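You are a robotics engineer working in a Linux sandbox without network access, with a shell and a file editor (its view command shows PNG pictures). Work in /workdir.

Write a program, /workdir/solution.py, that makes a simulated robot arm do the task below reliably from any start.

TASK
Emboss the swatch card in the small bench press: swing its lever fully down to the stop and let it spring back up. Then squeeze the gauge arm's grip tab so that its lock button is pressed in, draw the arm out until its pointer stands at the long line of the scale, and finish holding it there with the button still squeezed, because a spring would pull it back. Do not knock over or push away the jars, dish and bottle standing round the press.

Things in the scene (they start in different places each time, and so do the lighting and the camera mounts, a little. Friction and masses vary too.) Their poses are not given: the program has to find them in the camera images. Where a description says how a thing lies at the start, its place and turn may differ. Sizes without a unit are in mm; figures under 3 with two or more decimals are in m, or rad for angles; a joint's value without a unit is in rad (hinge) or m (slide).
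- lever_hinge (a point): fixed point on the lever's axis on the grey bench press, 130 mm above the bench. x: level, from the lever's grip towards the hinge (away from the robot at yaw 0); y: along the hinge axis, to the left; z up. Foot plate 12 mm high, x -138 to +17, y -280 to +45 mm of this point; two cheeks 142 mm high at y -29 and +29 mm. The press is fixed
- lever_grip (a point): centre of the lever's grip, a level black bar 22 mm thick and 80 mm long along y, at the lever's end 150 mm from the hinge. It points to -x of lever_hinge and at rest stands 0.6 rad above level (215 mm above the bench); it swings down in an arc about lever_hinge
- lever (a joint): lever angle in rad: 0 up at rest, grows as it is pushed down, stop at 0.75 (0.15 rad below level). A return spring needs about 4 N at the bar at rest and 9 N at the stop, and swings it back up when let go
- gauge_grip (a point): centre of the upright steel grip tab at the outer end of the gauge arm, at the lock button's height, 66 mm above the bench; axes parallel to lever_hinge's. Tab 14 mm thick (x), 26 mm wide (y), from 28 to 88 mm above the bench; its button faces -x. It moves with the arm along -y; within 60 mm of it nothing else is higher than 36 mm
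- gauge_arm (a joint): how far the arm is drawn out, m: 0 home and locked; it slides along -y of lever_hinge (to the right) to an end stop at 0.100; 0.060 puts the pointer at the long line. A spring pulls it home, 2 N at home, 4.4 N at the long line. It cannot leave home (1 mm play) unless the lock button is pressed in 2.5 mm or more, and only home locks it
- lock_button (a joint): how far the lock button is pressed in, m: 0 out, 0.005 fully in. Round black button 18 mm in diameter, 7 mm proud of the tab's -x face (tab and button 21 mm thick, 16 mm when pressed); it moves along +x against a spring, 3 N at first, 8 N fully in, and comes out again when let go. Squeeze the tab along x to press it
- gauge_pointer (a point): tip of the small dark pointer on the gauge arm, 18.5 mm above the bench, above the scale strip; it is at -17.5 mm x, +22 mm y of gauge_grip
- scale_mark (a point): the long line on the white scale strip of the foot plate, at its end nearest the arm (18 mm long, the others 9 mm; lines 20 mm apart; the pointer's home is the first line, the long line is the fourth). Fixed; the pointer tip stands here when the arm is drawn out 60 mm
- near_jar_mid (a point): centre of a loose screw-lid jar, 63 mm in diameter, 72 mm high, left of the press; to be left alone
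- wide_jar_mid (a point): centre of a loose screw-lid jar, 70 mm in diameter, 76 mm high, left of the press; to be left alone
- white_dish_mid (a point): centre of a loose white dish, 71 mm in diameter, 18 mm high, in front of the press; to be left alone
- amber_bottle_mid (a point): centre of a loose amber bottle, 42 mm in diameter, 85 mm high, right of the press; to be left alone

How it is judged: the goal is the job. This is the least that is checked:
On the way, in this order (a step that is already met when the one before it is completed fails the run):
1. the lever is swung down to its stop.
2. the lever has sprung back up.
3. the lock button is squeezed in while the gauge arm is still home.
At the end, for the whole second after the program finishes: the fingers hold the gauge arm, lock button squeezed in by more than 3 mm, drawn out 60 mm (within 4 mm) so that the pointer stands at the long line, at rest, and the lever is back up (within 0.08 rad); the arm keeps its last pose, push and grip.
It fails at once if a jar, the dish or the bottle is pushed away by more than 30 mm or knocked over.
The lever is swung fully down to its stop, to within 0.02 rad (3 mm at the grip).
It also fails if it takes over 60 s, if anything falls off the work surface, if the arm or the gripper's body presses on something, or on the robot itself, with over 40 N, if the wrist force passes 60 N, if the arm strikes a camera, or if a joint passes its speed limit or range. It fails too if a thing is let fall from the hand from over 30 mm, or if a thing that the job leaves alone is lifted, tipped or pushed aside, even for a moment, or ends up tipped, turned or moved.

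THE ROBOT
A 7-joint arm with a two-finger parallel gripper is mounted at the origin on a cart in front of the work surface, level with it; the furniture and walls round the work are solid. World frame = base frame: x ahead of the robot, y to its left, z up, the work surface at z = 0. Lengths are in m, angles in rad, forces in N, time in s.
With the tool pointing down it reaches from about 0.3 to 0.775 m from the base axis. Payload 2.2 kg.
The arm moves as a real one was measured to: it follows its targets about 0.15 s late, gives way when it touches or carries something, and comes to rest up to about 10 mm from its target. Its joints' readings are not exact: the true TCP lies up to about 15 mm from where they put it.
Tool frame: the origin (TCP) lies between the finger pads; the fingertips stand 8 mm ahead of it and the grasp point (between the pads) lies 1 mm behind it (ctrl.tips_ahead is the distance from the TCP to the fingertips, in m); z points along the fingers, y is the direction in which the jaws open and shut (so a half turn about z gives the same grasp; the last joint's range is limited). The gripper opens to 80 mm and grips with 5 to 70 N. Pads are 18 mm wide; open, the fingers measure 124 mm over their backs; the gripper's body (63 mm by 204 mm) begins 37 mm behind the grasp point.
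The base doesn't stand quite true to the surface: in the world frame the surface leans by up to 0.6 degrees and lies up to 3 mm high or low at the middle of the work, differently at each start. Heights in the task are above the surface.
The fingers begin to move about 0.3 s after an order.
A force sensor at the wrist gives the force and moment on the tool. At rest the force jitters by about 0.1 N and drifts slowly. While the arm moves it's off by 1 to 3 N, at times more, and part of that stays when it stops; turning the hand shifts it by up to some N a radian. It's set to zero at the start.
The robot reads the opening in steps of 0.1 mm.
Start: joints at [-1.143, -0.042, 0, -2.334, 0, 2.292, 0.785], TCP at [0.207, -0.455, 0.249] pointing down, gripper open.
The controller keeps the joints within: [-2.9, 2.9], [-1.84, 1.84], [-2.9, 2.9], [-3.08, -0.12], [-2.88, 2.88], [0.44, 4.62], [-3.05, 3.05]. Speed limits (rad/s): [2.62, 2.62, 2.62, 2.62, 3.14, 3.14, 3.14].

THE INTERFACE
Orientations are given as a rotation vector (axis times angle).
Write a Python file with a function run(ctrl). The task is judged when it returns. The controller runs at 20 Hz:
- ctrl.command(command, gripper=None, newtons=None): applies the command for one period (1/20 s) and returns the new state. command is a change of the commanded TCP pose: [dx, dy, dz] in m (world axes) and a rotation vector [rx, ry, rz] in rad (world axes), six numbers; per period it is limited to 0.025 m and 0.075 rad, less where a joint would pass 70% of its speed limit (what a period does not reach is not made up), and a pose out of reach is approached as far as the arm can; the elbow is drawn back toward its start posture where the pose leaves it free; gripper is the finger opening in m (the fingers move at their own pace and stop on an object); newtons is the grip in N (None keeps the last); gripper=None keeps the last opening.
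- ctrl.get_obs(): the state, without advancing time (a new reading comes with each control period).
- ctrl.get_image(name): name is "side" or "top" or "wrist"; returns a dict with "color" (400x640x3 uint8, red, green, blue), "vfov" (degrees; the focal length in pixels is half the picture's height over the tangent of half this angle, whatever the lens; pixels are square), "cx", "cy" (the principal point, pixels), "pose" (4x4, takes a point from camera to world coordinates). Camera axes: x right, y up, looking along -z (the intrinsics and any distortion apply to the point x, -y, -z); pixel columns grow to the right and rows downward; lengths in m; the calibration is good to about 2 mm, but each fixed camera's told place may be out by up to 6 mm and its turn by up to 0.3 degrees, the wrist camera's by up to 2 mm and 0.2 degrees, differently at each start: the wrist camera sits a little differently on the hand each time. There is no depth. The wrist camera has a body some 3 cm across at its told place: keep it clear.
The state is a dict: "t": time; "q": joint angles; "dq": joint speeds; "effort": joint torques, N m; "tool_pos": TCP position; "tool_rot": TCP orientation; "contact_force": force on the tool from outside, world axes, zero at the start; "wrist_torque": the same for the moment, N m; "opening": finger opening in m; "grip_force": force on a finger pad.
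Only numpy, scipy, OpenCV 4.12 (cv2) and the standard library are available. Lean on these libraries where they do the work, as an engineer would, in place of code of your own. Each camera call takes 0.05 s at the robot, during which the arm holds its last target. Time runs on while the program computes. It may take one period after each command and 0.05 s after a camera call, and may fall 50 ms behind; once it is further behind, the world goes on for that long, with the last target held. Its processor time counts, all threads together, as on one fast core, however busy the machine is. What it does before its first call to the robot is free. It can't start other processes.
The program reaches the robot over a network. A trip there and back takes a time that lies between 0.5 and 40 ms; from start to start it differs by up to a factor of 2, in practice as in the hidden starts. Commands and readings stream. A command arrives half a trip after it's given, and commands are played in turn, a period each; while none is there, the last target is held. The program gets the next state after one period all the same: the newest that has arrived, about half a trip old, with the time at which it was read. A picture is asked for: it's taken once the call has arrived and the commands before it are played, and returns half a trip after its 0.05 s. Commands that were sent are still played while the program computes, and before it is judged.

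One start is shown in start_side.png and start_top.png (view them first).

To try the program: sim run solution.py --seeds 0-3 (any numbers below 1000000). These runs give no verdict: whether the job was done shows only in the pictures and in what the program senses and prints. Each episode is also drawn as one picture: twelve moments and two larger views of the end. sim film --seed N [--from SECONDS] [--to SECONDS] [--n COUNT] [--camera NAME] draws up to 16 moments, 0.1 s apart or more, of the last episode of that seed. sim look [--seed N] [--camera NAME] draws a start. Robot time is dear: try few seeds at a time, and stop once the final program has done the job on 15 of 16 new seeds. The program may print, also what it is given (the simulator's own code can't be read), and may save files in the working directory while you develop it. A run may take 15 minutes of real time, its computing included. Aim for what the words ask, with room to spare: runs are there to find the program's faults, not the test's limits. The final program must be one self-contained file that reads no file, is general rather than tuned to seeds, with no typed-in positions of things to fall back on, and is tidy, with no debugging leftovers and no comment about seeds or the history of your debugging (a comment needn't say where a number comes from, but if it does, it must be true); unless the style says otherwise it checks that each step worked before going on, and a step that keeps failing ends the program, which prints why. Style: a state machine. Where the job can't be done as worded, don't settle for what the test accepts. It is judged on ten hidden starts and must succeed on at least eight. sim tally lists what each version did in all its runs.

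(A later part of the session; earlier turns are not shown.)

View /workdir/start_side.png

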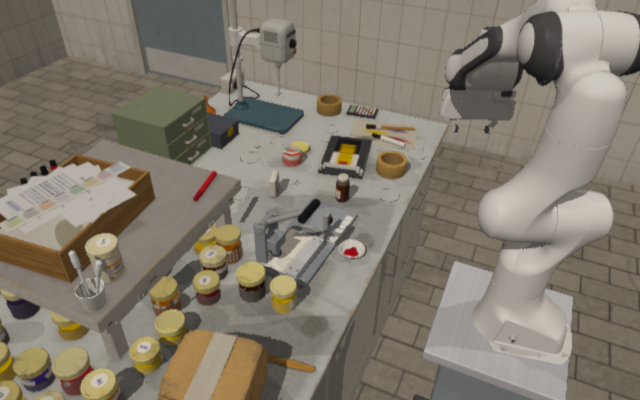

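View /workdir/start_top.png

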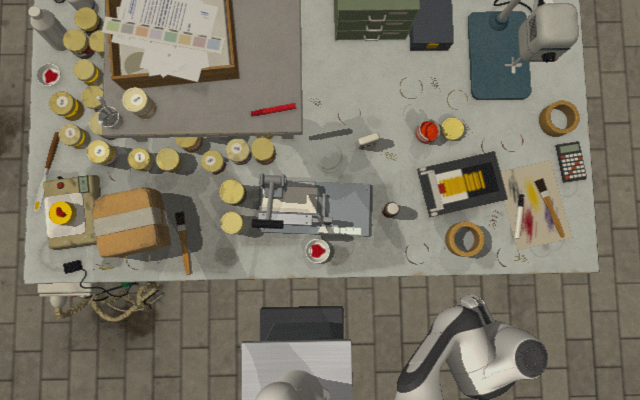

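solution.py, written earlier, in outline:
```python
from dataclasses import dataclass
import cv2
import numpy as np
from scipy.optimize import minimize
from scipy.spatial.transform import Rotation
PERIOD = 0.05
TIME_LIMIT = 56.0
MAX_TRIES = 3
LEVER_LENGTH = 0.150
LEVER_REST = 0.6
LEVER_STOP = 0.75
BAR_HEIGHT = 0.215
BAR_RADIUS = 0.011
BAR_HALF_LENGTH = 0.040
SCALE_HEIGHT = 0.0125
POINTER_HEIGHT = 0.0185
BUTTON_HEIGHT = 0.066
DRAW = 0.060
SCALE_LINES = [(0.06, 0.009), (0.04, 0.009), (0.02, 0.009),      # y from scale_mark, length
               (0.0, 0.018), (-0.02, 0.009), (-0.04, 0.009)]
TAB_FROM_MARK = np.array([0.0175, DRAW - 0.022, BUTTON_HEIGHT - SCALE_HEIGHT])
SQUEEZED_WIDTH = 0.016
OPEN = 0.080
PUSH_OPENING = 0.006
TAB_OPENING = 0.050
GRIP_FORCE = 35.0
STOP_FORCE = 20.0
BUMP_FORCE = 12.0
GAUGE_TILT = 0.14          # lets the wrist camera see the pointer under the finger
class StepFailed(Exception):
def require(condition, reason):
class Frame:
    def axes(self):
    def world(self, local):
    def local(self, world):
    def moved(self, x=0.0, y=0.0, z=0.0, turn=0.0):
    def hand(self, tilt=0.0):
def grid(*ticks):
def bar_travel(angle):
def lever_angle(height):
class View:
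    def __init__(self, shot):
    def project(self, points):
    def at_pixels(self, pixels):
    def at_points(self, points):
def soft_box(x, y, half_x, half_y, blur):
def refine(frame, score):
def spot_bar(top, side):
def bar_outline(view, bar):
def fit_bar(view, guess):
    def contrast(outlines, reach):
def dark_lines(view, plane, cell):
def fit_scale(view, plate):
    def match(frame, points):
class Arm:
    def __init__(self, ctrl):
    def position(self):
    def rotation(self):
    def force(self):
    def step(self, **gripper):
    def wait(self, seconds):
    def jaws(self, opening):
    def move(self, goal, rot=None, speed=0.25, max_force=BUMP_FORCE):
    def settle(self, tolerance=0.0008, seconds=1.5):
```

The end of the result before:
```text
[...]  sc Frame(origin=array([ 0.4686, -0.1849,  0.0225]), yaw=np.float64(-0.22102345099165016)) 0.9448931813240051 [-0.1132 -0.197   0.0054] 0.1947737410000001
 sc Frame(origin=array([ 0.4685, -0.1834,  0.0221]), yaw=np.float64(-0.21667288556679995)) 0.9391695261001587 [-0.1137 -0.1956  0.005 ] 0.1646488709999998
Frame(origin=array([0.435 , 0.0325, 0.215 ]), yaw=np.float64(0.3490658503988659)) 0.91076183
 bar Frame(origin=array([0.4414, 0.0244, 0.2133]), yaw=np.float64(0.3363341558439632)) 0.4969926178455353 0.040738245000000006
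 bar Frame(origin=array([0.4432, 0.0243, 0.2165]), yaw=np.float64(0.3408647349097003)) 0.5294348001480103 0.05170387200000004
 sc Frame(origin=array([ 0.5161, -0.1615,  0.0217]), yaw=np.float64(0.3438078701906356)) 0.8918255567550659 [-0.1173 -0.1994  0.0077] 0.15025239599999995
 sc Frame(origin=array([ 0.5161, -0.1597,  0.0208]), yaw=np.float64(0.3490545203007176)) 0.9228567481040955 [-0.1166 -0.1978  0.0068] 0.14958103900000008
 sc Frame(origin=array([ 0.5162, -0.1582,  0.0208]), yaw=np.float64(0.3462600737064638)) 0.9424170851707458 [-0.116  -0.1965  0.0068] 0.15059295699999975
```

```bash
cd /workdir; tail -5 solution.py; cat > t2.py <<'E'
from solution import *
import pickle,glob,time
np.set_printoptions(precision=4,suppress=True)
out=[]
for f in sorted(glob.glob('data/p_*')):
    d=pickle.load(open(f,'rb'))
    s,o=d['w'][4];v=View(s);R=Rotation.from_rotvec(o['tool_rot'])
    print(R.inv().apply(v.place-o['tool_pos']),(R.inv()*Rotation.from_matrix(v.axes)).as_rotvec())
    im=cv2.resize(s['color'][...,::-1],None,fx=4,fy=4,interpolation=cv2.INTER_CUBIC);im=cv2.convertScaleAbs(im,alpha=1.6)
    for p in grid([-.009,.009],[-.04,.04],[.008,-.01]).reshape(-1,3):
        cv2.circle(im,tuple(((v.project(R.apply(p)+o['tool_pos'])+.5)*4).astype(int).tolist()),3,(0,0,255),-1)
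    out.append(im[1100:1500,700:2200])
cv2.imwrite('z.png',np.vstack(out))
E
python3 t2.py
```

View /workdir/z.png

```text
            self.step()

    def look(self):
        self.wait(0.4)
        return View(self.ctrl.get_image("wrist"))
[ 0.0806 -0.0083 -0.0843] [-0.2977 -0.2988  1.5497]
[ 0.0806 -0.0084 -0.0843] [-0.2977 -0.2988  1.5497]
[ 0.0806 -0.0083 -0.0842] [-0.2977 -0.2988  1.5497]
```

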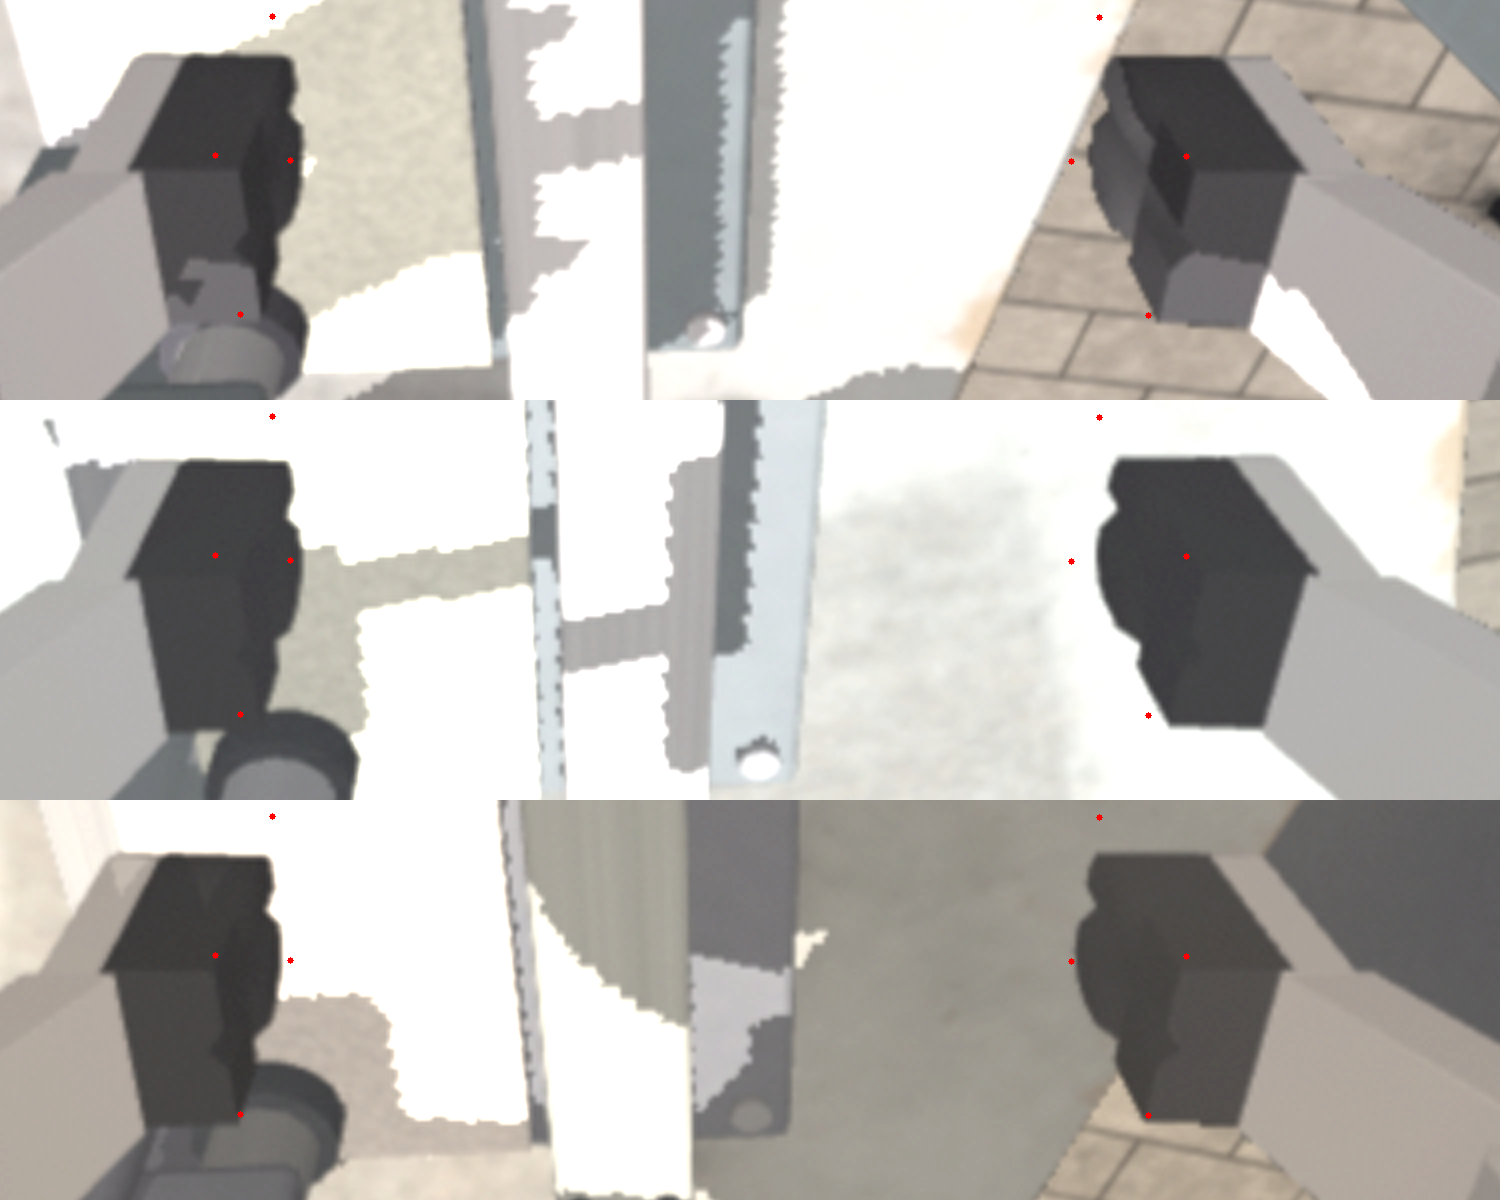

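```bash
cd /workdir; cat >> solution.py <<'E'


# ---------------------------------------------------------------- the job

class Job:
    """The states. Each does one step and raises StepFailed unless its checks hold."""

    def __init__(self, ctrl):
        self.ctrl = ctrl
        self.arm = Arm(ctrl)
        self.bar = None        # lever_grip at rest
        self.mark = None       # scale_mark

    def over_bar(self, angle=0.0, gap=0.0):
        """The TCP position that puts the fingertips `gap` above the bar."""
        return self.bar.world(bar_travel(angle) + [0, 0, BAR_RADIUS + self.ctrl.tips_ahead + gap])

    def see_bar(self):
        bar, score = fit_bar(self.arm.look(), self.bar)
        print('bar', bar, score)
        require(score > 0.3, "the wrist camera does not see the lever's bar")
        return bar

    def see_scale(self):
        plate = self.bar.moved(x=LEVER_LENGTH * np.cos(LEVER_REST), z=SCALE_HEIGHT - BAR_HEIGHT)
        mark, score = fit_scale(self.arm.look(), plate)
        print('mark', mark, score)
        require(score > 0.6, "the wrist camera does not see the scale")
        return mark

    def find_press(self):
        self.bar, score = spot_bar(*(View(self.ctrl.get_image(name)) for name in ("top", "side")))
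        require(score > 0.35, "the fixed cameras do not see the lever's bar")

    def locate_lever(self):
        arm = self.arm
        arm.jaws(OPEN)
        viewpoint = self.bar.world([0, -0.01, 0.06])
        arm.move(np.r_[arm.goal[:2], viewpoint[2]])
        arm.move(viewpoint, self.bar.hand(), speed=0.3)
        arm.settle()
        self.bar = self.see_bar()

    def press_lever(self):
        arm = self.arm
        arm.jaws(PUSH_OPENING)
        arm.move(self.over_bar(gap=0.012), self.bar.hand())
        arm.settle()
        arm.wait(0.5)
        unloaded = arm.force
        arm.move(self.over_bar())
        angle = 0.0
        while True:
            push = (arm.force - unloaded)[2]
            reached = lever_angle(arm.position[2] - self.over_bar()[2])
            if push > STOP_FORCE:
                break
            require(reached < LEVER_STOP + 0.1 and angle < LEVER_STOP + 0.3, "the stop was not felt")
            require(reached < 0.2 or push > 1.5, "the fingers are not on the bar")
            angle += 0.018 if reached < LEVER_STOP - 0.13 else 0.004
            arm.goal = self.over_bar(angle)
            arm.trim[:2] += 0.08 * (self.over_bar(reached) - arm.position)[:2]
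            arm.step()
        arm.wait(0.4)
        print('stop', reached, angle, arm.force - unloaded)
        require(reached > LEVER_STOP - 0.06, "the lever was blocked before its stop")

    def release_lever(self):
        arm = self.arm
        for angle in np.arange(lever_angle(arm.goal[2] - self.over_bar()[2]), 0, -0.025):
            arm.goal = self.over_bar(angle)
            arm.step()
        arm.move(self.over_bar(gap=0.02), max_force=STOP_FORCE)
        arm.jaws(OPEN)
        arm.move(self.bar.world([0, -0.01, 0.06]))
        arm.settle()
        sag = lever_angle(self.bar.local(self.see_bar().origin)[2])
        print('sag', sag)
        require(abs(sag) < 0.05, "the lever has not sprung back up")

    def locate_gauge(self):
        arm = self.arm
        arm.jaws(TAB_OPENING)
        viewpoint = self.bar.world([0.02, -0.16, -0.07])
        arm.move(np.r_[viewpoint[:2], max(arm.goal[2], viewpoint[2])], self.bar.hand(GAUGE_TILT))
        arm.move(viewpoint)
        arm.settle()
        self.mark = self.see_scale()

    def grip_tab(self):
        arm = self.arm
        grip = TAB_FROM_MARK + [-0.001, 0, 0]
        arm.move(self.mark.world(grip + [0, 0, 0.04]), self.mark.hand(GAUGE_TILT), speed=0.1)
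        arm.settle()
        self.mark = self.see_scale()
        arm.move(self.mark.world(grip), self.mark.hand(GAUGE_TILT), speed=0.06)
        arm.settle()
        self.see_scale()
        arm.jaws(0.0)
        arm.wait(1.5)
        print(arm.obs)
        arm.look()

    def draw_arm(self):
        arm = self.arm
        arm.move(arm.goal - DRAW * self.mark.axes[:, 1], speed=0.04, max_force=20)
        arm.wait(.5)
        arm.look()
        arm.wait(1)
        arm.look()
        print(arm.obs)


def run(ctrl):
    job = Job(ctrl)
    for s in "find_press locate_lever press_lever release_lever locate_gauge grip_tab draw_arm".split():
        getattr(job, s)()
        print(s, job.arm.obs['t'])
E
cat > wrap.txt <<'E'

_run=run
def run(ctrl):
    import pickle
    np.set_printoptions(precision=4,suppress=True)
    class P:
        tips_ahead=ctrl.tips_ahead; log=[]; im=[]
        def get_obs(s): return ctrl.get_obs()
        def command(s,c,**k):
            o=ctrl.command(c,**k); s.log.append(dict(o,c=c)); return o
        def get_image(s,n):
            i=ctrl.get_image(n); s.im.append((n,i,ctrl.get_obs())); return i
    p=P()
    try: _run(p)
    finally:
        name='data/r_%d.pkl'%(abs(p.im[0][1]['pose'][0,3])*1e7);print(name)
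        pickle.dump((p.log,p.im),open(name,'wb'))
E
cat solution.py wrap.txt > dev.py; sim run dev.py --seeds 0-1
```

```text
seed 0: ran (33.44 s, 0.69 s of it while the program computed)
  peaks (forces smoothed over 0.04 s; joint_speed as a share of its limit): {'wrist_N': 25.61, 'joint_speed': 0.3}
  printed:
    find_press 0.0
    bar Frame(origin=array([0.5021, 0.0097, 0.2184]), yaw=np.float64(-0.22312878995280508)) 0.7163046598434448
    locate_lever 4.875
    stop 0.7266657994845616 0.8740000000000004 [-11.9123   2.6843  22.6114]
    press_lever 11.35
    bar Frame(origin=array([0.5023, 0.0099, 0.2187]), yaw=np.float64(-0.22058960147948098)) 0.7184261679649353
    sag -0.0020854452573481064
    release_lever 16.0
    mark Frame(origin=array([ 0.4677, -0.1842,  0.0225]), yaw=np.float64(-0.21820108866685445)) 0.956453800201416
    locate_gauge 19.5833
    mark Frame(origin=array([ 0.4676, -0.1838,  0.0221]), yaw=np.float64(-0.21838946709485213)) 0.9683420062065125
    mark Frame(origin=array([ 0.4675, -0.1831,  0.0221]), yaw=np.float64(-0.2174180317481636)) 0.9660010933876038
    {'t': 26.7833, 'q': array([-0.3991,  0.3749,  0.0836, -2.3212,  0.2462,  2.6656,  2.026 ]), 'dq': array([-0.0075,  0.0004,  0.0088,  0.0006, -0.0041, -0.    ,  0.0005]), 'effort': array([ -1.3067, -34.445 ,   1.7069,  17.7368,  -0.9265,   3.4415,
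            -0.13  ]), 'tool_pos': array([ 0.4923, -0.1507,  0.0732]), 'tool_rot': array([-1.9029,  2.3549,  0.1382]), 'contact_force': array([-3.3425,  0.8599,  1.5761]), 'wrist_torque': array([-0.0008,  0.8073, -0.036 ]), 'grip_force': 34.871490597724915, 'opening': 0.015759}
    grip_tab 27.1833
    {'t': 32.05, 'q': array([-0.5151,  0.3878,  0.0952, -2.3004,  0.2229,  2.6589,  1.945 ]), 'dq': array([-0.0035,  0.0003,  0.0035, -0.0018, -0.0008,  0.0002,  0.0005]), 'effort': array([ -3.3842, -35.0951,  -0.3862,  19.4289,  -0.902 ,   2.9872,
            -0.2731]), 'tool_pos': array([ 0.4798, -0.2031,  0.0729]), 'tool_rot': array([-1.8966,  2.3542,  0.118 ]), 'contact_force': array([-1.7287,  5.0249,  2.279 ]), 'wrist_torque': array([1.0565, 0.9784, 0.0639]), 'grip_force': 34.97614324092865, 'opening': 0.015656}
    draw_arm 32.05
    data/r_4247166.pkl
seed 1: ran (34.05 s, 0.66 s of it while the program computed)
  peaks (forces smoothed over 0.04 s; joint_speed as a share of its limit): {'wrist_N': 26.05, 'joint_speed': 0.21}
  printed:
    find_press 0.0
    bar Frame(origin=array([0.4429, 0.0243, 0.2156]), yaw=np.float64(0.3397220025541833)) 0.5307801365852356
    locate_lever 4.9083
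    stop 0.7278771195295095 0.8760000000000004 [-13.7149  -2.2404  22.1167]
    press_lever 11.525
    bar Frame(origin=array([0.4427, 0.0249, 0.2152]), yaw=np.float64(0.3388587461717309)) 0.5299270749092102
    sag 0.0027816907556336146
    release_lever 16.225
    mark Frame(origin=array([ 0.5148, -0.1598,  0.0198]), yaw=np.float64(0.34056318554026016)) 0.941709041595459
    locate_gauge 20.3417
    mark Frame(origin=array([ 0.5148, -0.1593,  0.0198]), yaw=np.float64(0.3410534598522444)) 0.9089311361312866
    mark Frame(origin=array([ 0.5149, -0.1586,  0.0199]), yaw=np.float64(0.3410097713995134)) 0.9430304765701294
    {'t': 27.4333, 'q': array([-0.2991,  0.4267,  0.0523, -2.2174,  0.1675,  2.5573,  1.6211]), 'dq': array([-0.0037,  0.0001,  0.0026,  0.0008, -0.0027,  0.0005, -0.0003]), 'effort': array([ -0.5285, -36.46  ,   2.343 ,  18.1838,  -0.5681,   3.1001,
             0.036 ]), 'tool_pos': array([ 0.5181, -0.1198,  0.0712]), 'tool_rot': array([-2.4981,  1.7647,  0.176 ]), 'contact_force': array([-5.3779, -0.1717,  4.7283]), 'wrist_torque': array([-0.0884,  1.2594,  0.2381]), 'grip_force': 34.985570311546326, 'opening': 0.015656}
    grip_tab 27.8333
    {'t': 32.675, 'q': array([-0.383 ,  0.4875,  0.056 , -2.1069,  0.1369,  2.5081,  1.5724]), 'dq': array([-0.0004,  0.    ,  0.0007, -0.0002, -0.0011, -0.0006,  0.0002]), 'effort': array([ -2.073 , -38.8296,   0.4654,  21.108 ,  -0.4335,   3.0257,
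            -0.113 ]), 'tool_pos': array([ 0.535 , -0.1703,  0.0715]), 'tool_rot': array([-2.4939,  1.7679,  0.1648]), 'contact_force': array([-5.1948,  3.0804,  2.6706]), 'wrist_torque': array([0.4937, 1.549 , 0.3153]), 'grip_force': 35.069130063056946, 'opening': 0.015656}
    draw_arm 32.675
    data/r_4362463.pkl
seed 0 drawn, picture: /workdir/pics/film_7_0.png
seed 1 drawn, picture: /workdir/pics/film_7_1.png
2 run
```

```bash
cd /workdir; cat > t3.py <<'E'
from solution import *
import pickle,glob,sys
np.set_printoptions(precision=1,suppress=True,linewidth=200)
out=[]
for f in sorted(glob.glob('data/r_*')):
    log,im=pickle.load(open(f,'rb'))
    out.append(np.hstack([cv2.resize(i[1]['color'][170:370,270:430,::-1],None,fx=4,fy=4,interpolation=cv2.INTER_CUBIC) for i in (im[-4],im[-3],im[-1])]))
cv2.imwrite('z.png',np.vstack(out))
F=Frame(np.array([0.4429, 0.0243, 0.2156]),.34)
sent=im[0][2]['tool_pos']+np.cumsum([l['c'][:3] for l in log],0)
for i,l in enumerate(log):
    if i%4==0 and (3.5<l['t']<14 or l['t']>22): print('%.2f'%l['t'],F.local(sent[i])*1e3,F.local(l['tool_pos'])*1e3,l['contact_force']@F.axes,(Rotation.from_rotvec(l['tool_rot'])*F.hand().inv()).as_rotvec()@F.axes*1e3,'%.1f'%(l['opening']*1e3))
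E
python3 t3.py
```

View /workdir/z.png

View /workdir/pics/film_7_0.png

```text
3.66 [-4.6  0.4 59.4] [-10.6   1.2  59.2] [ 0.2  0.4 -0.8] [ 5.2 -1.2 19.8] 80.0
3.86 [-4.6  0.4 59.4] [-8.6  1.8 58.8] [ 0.1  0.3 -0.4] [ 6.   1.3 16.1] 80.0
4.06 [-2.1 -0.2 59.7] [-8.8  0.9 59.2] [ 0.2  0.2 -0.1] [ 6.4  1.6 14.1] 80.0
4.26 [ 0.  -0.6 59.6] [-7.   1.3 59.9] [-0.1 -0.3 -0.1] [ 3.5  2.4 11.6] 80.0
4.46 [ 1.  -1.1 59.3] [-5.4  1.  59.7] [-0.1  0.   0. ] [2.5 4.5 9.2] 80.0
4.66 [ 1.2 -1.2 59.2] [-4.8  0.4 59.3] [ 0.  -0.2 -0.3] [3.1 6.3 7.8] 80.0
4.86 [ 1.2 -1.2 59.2] [-4.7  0.5 59.3] [-0.   0.2 -0.1] [3.5 6.8 7.7] 80.0
5.17 [ 2.  -1.3 53.9] [-4.7  0.7 59.4] [-0.2  0.1  0. ] [4.1 6.8 7.7] 80.0
5.38 [ 5.5 -1.5 32.2] [-2.9  0.4 53.7] [-0.4 -0.1  0. ] [3.6 6.7 5. ] 78.9
5.58 [ 5.8 -1.6 30.8] [ 0.3  0.2 31.9] [ 1.4 -0.1 -0.9] [ 7.8 13.2  0.2] 61.0
5.78 [ 5.3 -1.4 31.8] [ 1.9 -0.6 27.9] [-0.3  0.3  0.1] [ 9.2 12.5 -1.5] 41.0
5.97 [ 3.9 -1.2 33.4] [ 2.9 -0.3 28.8] [-0.5  0.2 -0.1] [ 7.3  9.  -1. ] 21.0
6.17 [ 1.9 -0.9 34.6] [ 3.5 -0.6 29.4] [-0.2  0.1 -0.1] [ 5.   6.5 -0.4] 6.6
6.38 [-0.2 -0.5 35.2] [ 3.4 -0.9 30.9] [-0.2  0.4 -0.1] [ 2.7  4.1 -0.2] 6.0
6.58 [-1.8 -0.1 35.1] [ 1.3 -0.5 31.4] [-0.2  0.4  0.2] [ 0.7  3.1 -0.2] 6.0
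6.78 [-2.1  0.  35. ] [-0.5  0.1 31.4] [-0.1  0.2 -0.1] [-1.2  0.9 -0.2] 6.0
6.97 [-2.1  0.  35. ] [-0.9  0.1 31.4] [-0.   0.1 -0. ] [-2.  -0.6 -0.2] 6.0
7.17 [-2.1  0.  35. ] [-0.9  0.1 31.5] [ 0.2  0.1 -0. ] [-2.3 -0.8 -0.3] 6.0
7.38 [-2.1  0.  27.6] [-1.2  0.1 31.2] [-0.   0.1  0.3] [-2.8 -1.  -0.3] 6.0
7.58 [-2.8  0.  20.7] [-4.   0.7 26. ] [-0.4  0.  -0.1] [-5.3 -3.4 -0.8] 6.0
7.78 [-5.7 -0.3 11.5] [-5.9  0.9 22.5] [-2.9  0.9  7.5] [-7.2 -5.1 -0.8] 6.0
7.97 [-7.9 -0.6  1.9] [-10.5   1.   16. ] [-3.3  1.5  7.6] [-7.8 -4.2 -1.3] 6.0
8.18 [-9.5 -0.9 -8. ] [-15.5   1.2   7.7] [-6.1  1.8  8.7] [-9.1 -3.5 -1.4] 6.0
8.38 [-10.2  -1.3 -18.3] [-20.3   1.2  -1.6] [-9.4  2.3 11.2] [-8.6  2.4 -1.3] 5.9
8.57 [-10.3  -1.7 -28.7] [-23.2   1.  -11.5] [-9.8  2.2 10.1] [-8.8  5.1 -1.2] 5.9
8.78 [-10.3  -2.  -39.3] [-24.2   0.5 -22.5] [-8.2  1.4  8.6] [-8.8  7.2 -2. ] 5.9
8.97 [-10.9  -2.  -50. ] [-22.8  -0.2 -33.9] [-10.    1.2   8.5] [-9.   5.5 -2.5] 6.1
9.18 [-11.4  -1.9 -60.8] [-24.3  -0.3 -45.4] [-8.9  1.5  8.6] [-8.1  9.  -2.9] 6.1
9.38 [-11.3  -1.9 -71.6] [-25.   -0.3 -56. ] [-10.    0.8   8.2] [-8.4  9.1 -3.1] 6.1
9.57 [-10.6  -1.8 -82.4] [-24.9  -0.3 -66.8] [-8.8  2.   8.9] [-8.6  9.  -3.1] 6.1
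9.78 [-10.4  -1.7 -86.8] [-24.1  -0.3 -77.4] [-8.8  0.8  8.3] [-8.8  8.5 -3.3] 6.1
9.97 [-10.5  -1.6 -89.2] [-23.5  -0.2 -82.3] [-8.7  1.2  7.4] [-8.9  6.8 -3.3] 6.1
10.18 [-10.6  -1.6 -91.5] [-23.4  -0.2 -83.3] [-8.6  1.2  8.1] [-9.1  6.6 -3.4] 6.1
10.38 [-10.6  -1.5 -93.9] [-23.3  -0.2 -84.3] [-10.7   1.8  12.7] [-9.4  6.3 -3.4] 6.1
10.57 [-10.7  -1.4 -96.2] [-23.4  -0.2 -84.4] [-10.7   1.7  13.2] [-9.8  6.3 -3.5] 6.1
10.78 [-10.6  -1.4 -98.5] [-23.4  -0.2 -84.6] [-11.4   2.   15.9] [-10.6   4.9  -3.6] 6.1
10.97 [ -10.5   -1.3 -100.9] [-23.4  -0.1 -84.7] [-12.    2.1  18.8] [-11.4   3.4  -3.6] 6.1
11.18 [ -10.4   -1.3 -102.6] [-23.4  -0.1 -84.9] [-12.9   2.3  21. ] [-12.2   1.8  -3.7] 6.1
11.38 [ -10.4   -1.3 -102.6] [-23.4  -0.1 -84.9] [-13.2   2.4  22.2] [-12.6   1.1  -3.7] 6.1
11.57 [ -10.4   -1.3 -102.6] [-23.4  -0.1 -84.9] [-13.4   2.4  22.1] [-12.6   1.1  -3.7] 6.1
11.78 [-13.8  -1.3 -88. ] [-23.4  -0.1 -84.9] [-13.1   2.9  21.5] [-12.7   1.   -3.7] 6.1
11.97 [-15.7  -1.3 -73.1] [-23.2  -0.2 -83.9] [-10.5   1.9   7.4] [-13.5  -1.1  -3.7] 6.1
12.18 [-16.1  -1.3 -58.1] [-23.4  -0.3 -77.6] [-12.3   3.7   6.9] [-15.3  -3.1  -3.7] 6.2
12.38 [-15.   -1.3 -43.2] [-19.6  -1.4 -58.6] [-6.3  1.1  7.4] [-24.1 -22.6  -2.8] 6.1
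12.57 [-12.4  -1.3 -28.4] [-16.7  -1.6 -40.7] [-3.8  1.5  7.6] [-29.6 -31.3  -0.8] 6.1
12.78 [ -8.3  -1.3 -14. ] [-13.   -1.8 -26. ] [-5.   1.8  7.8] [-32.4 -33.3   1.6] 6.1
12.97 [-2.8 -1.3 -0. ] [ -7.8  -2.  -11.5] [-3.1  2.2  7.3] [-34.7 -35.1   4.6] 6.1
13.18 [ 4.  -1.3 13.3] [-1.1 -2.1  2.8] [-2.   3.3  6.6] [-36.9 -37.8   8.2] 6.1
13.38 [10.  -1.3 23.8] [ 6.7 -2.3 15.9] [-1.3  3.   5.4] [-38.4 -39.8   9.5] 6.0
13.57 [10.1 -1.3 39.2] [13.1 -2.6 25.5] [0.2 0.  0.5] [-39.  -40.1   9.8] 6.0
13.78 [10.1 -1.8 44. ] [13.9 -4.4 33.8] [ 0.4 -0.6  0.3] [-37.7 -33.7   6. ] 6.0
13.97 [10.1 -9.4 60. ] [13.2 -5.4 41.2] [-0.   0.6 -0.3] [-38.1 -33.3   3.4] 6.0
22.04 [  24.7 -161.4 -100.9] [  24.4 -160.5 -103.6] [ 0.1 -0.  -0.1] [140.6   0.7   1.8] 50.0
22.24 [  23.8 -160.9 -100. ] [  24.5 -160.4 -103.6] [ 0.1 -0.  -0.1] [141.6   0.2  -0.4] 50.0
22.44 [  22.8 -160.3  -99.2] [  24.5 -160.3 -103.6] [ 0.2 -0.1  0. ] [142.4  -0.3  -1.3] 50.0
22.64 [  21.8 -159.9  -98.4] [  24.6 -160.3 -103.6] [-0.2 -0.1  0.1] [143.   -0.8  -1.5] 50.0
22.84 [  20.8 -159.4  -97.7] [  24.5 -160.3 -103.1] [0.2 0.1 0.2] [142.1  -0.9  -0.7] 50.0
23.04 [  20.8 -159.4  -97.7] [  23.7 -159.9 -102.4] [ 0.   0.1 -0.2] [141.2  -0.2   0.1] 50.0
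23.24 [  20.8 -159.4  -97.7] [  23.4 -159.7 -102.1] [ 0.  -0.   0.1] [141.1  -0.1   0.3] 50.0
23.60 [  20.8 -159.4 -101.2] [  23.2 -159.6 -102.3] [ 0.1 -0.1  0.3] [141.4   0.2   0.4] 50.0
23.80 [  20.9 -159.3 -110.4] [  21.4 -158.4 -104. ] [ 0.2 -0.5  0.1] [143.5   2.8  -0. ] 50.0
24.00 [  20.9 -159.1 -122.2] [  18.6 -156.6 -109.4] [0.7 1.  0.3] [141.7   3.1  -1.1] 50.0
24.20 [  20.9 -159.  -132.4] [  17.7 -155.9 -121.4] [-0.3 -0.2  1. ] [139.6   4.4  -2.6] 50.0
24.40 [  21.  -159.  -137.5] [  17.2 -155.6 -132.4] [ 0.  -0.3 -0.7] [137.8   5.2  -4.1] 50.0
24.60 [  21.  -159.  -137.8] [  17.3 -155.6 -136.2] [-0.  -0.  -0.3] [136.7   4.   -4.7] 50.0
24.80 [  22.6 -160.  -139.6] [  17.5 -155.7 -136.1] [ 0.2  0.  -0.1] [136.7   2.7  -4.9] 50.0
25.00 [  25.9 -162.  -143.3] [  18.4 -156.1 -136.6] [ 0.3 -0.4  0. ] [136.5   0.8  -5.2] 50.0
25.20 [  28.1 -163.5 -146.1] [  21.1 -157.7 -140.2] [ 0.3 -0.2  0.1] [137.6   0.   -5.5] 50.0
25.40 [  28.5 -163.8 -146.6] [  23.6 -159.4 -143.6] [ 0.1 -0.1  0. ] [139.    0.6  -4.8] 50.0
25.60 [  28.5 -163.8 -146.6] [  24.5 -160.  -144.2] [0.1 0.  0.1] [139.2   0.1  -4.1] 50.0
25.98 [  28.5 -163.8 -146.6] [  24.6 -160.  -144.1] [ 0.1  0.  -0.1] [139.3  -0.2  -3.2] 50.0
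26.18 [  28.5 -163.8 -146.6] [  24.6 -160.  -144.1] [ 0.2  0.  -0.1] [139.3  -0.2  -2.8] 50.0
26.38 [  28.5 -163.8 -146.6] [  24.6 -160.  -144.1] [-0.  0.  0.] [139.3  -0.2  -2.3] 35.9
26.58 [  28.5 -163.8 -146.6] [  23.2 -160.7 -144.5] [-19.3   3.3  17.4] [139.1   2.   -1.6] 16.2
26.78 [  28.5 -163.8 -146.6] [  22.9 -161.  -144.4] [-5.5  2.1  5.8] [138.9   2.6   0. ] 15.7
26.98 [  28.5 -163.8 -146.6] [  22.9 -161.  -144.4] [-5.5  1.9  5.9] [138.8   2.7   0.2] 15.7
27.18 [  28.5 -163.8 -146.6] [  22.9 -161.  -144.4] [-5.5  1.8  5.5] [138.8   2.7   0.5] 15.7
27.38 [  28.5 -163.8 -146.6] [  22.9 -161.  -144.4] [-5.   1.7  5. ] [138.8   2.7   0.7] 15.7
27.58 [  28.5 -163.8 -146.6] [  22.9 -161.  -144.4] [-5.   1.7  4.4] [138.9   2.6   0.9] 15.7
27.78 [  28.5 -163.8 -146.6] [  22.9 -161.  -144.4] [-5.   1.8  4. ] [139.    2.5   1.1] 15.7
28.06 [  28.5 -164.4 -146.6] [  22.9 -161.  -144.4] [-4.8  1.8  3.6] [139.1   2.5   1.4] 15.7
28.26 [  28.5 -166.9 -146.6] [  22.9 -161.  -144.4] [-4.2  2.3  2.8] [139.2   2.3   1.2] 15.7
28.46 [  28.5 -171.3 -146.6] [  22.8 -161.3 -144.4] [-1.2  2.4  0.4] [139.6   1.9   0.6] 15.7
28.66 [  28.6 -177.1 -146.6] [  22.7 -164.8 -144.3] [-1.4  2.5  0.7] [137.3   0.7  -2.2] 15.7
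28.86 [  28.6 -184.2 -146.6] [  22.7 -170.9 -144.3] [-1.8  2.8  1.8] [133.7  -2.   -4.4] 15.7
29.06 [  28.6 -191.9 -146.6] [  22.6 -177.8 -144.3] [-2.   3.   1.4] [130.6  -5.8  -5. ] 15.7
29.26 [  28.6 -199.7 -146.6] [  22.5 -184.8 -144.3] [-2.8  3.7  1.5] [131.   -6.3  -5.2] 15.7
29.46 [  28.6 -207.1 -146.6] [  22.3 -192.1 -144.2] [-2.7  3.7  2.2] [132.1  -6.2  -5.1] 15.7
29.66 [  28.6 -213.6 -146.6] [  22.2 -198.9 -144.2] [-2.6  3.8  1.9] [133.2  -6.   -5. ] 15.7
29.86 [  28.6 -218.8 -146.6] [  22.1 -204.8 -144.2] [-3.1  4.2  2.8] [134.1  -5.7  -4.9] 15.7
30.06 [  28.6 -222.2 -146.6] [  22.  -209.4 -144.2] [-3.7  4.3  2.9] [134.8  -5.2  -4.7] 15.7
30.26 [  28.6 -223.8 -146.6] [  22.  -212.4 -144.1] [-4.2  4.4  2.7] [135.3  -4.7  -4.6] 15.7
30.46 [  28.6 -223.8 -146.6] [  21.9 -213.6 -144.1] [-4.1  4.4  2.7] [135.5  -4.1  -4.4] 15.7
30.66 [  28.6 -223.8 -146.6] [  21.9 -213.7 -144.1] [-3.9  4.5  2.7] [135.4  -3.9  -4. ] 15.7
30.86 [  28.6 -223.8 -146.6] [  21.9 -213.7 -144.1] [-3.9  4.6  2.8] [135.2  -3.7  -3.8] 15.7
31.06 [  28.6 -223.8 -146.6] [  21.9 -213.7 -144.1] [-4.   4.6  2.8] [135.1  -3.7  -3.5] 15.7
31.32 [  28.6 -223.8 -146.6] [  21.9 -213.8 -144.1] [-3.9  4.7  2.8] [134.9  -3.6  -3.3] 15.7
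31.52 [  28.6 -223.8 -146.6] [  21.9 -213.9 -144.1] [-3.8  4.6  2.7] [134.8  -3.5  -3.2] 15.7
31.73 [  28.6 -223.8 -146.6] [  21.9 -213.9 -144.1] [-4.   4.5  2.9] [134.7  -3.5  -3.1] 15.7
31.93 [  28.6 -223.8 -146.6] [  21.9 -214.  -144.1] [-3.8  4.4  2.6] [134.6  -3.5  -2.9] 15.7
32.12 [  28.6 -223.8 -146.6] [  21.9 -214.  -144.1] [-3.7  4.5  2.8] [134.5  -3.4  -2.8] 15.7
32.33 [  28.6 -223.8 -146.6] [  21.9 -214.1 -144.1] [-4.   4.5  2.9] [134.3  -3.4  -2.7] 15.7
32.52 [  28.6 -223.8 -146.6] [  21.9 -214.1 -144.1] [-3.6  4.6  2.9] [134.2  -3.4  -2.6] 15.7
```

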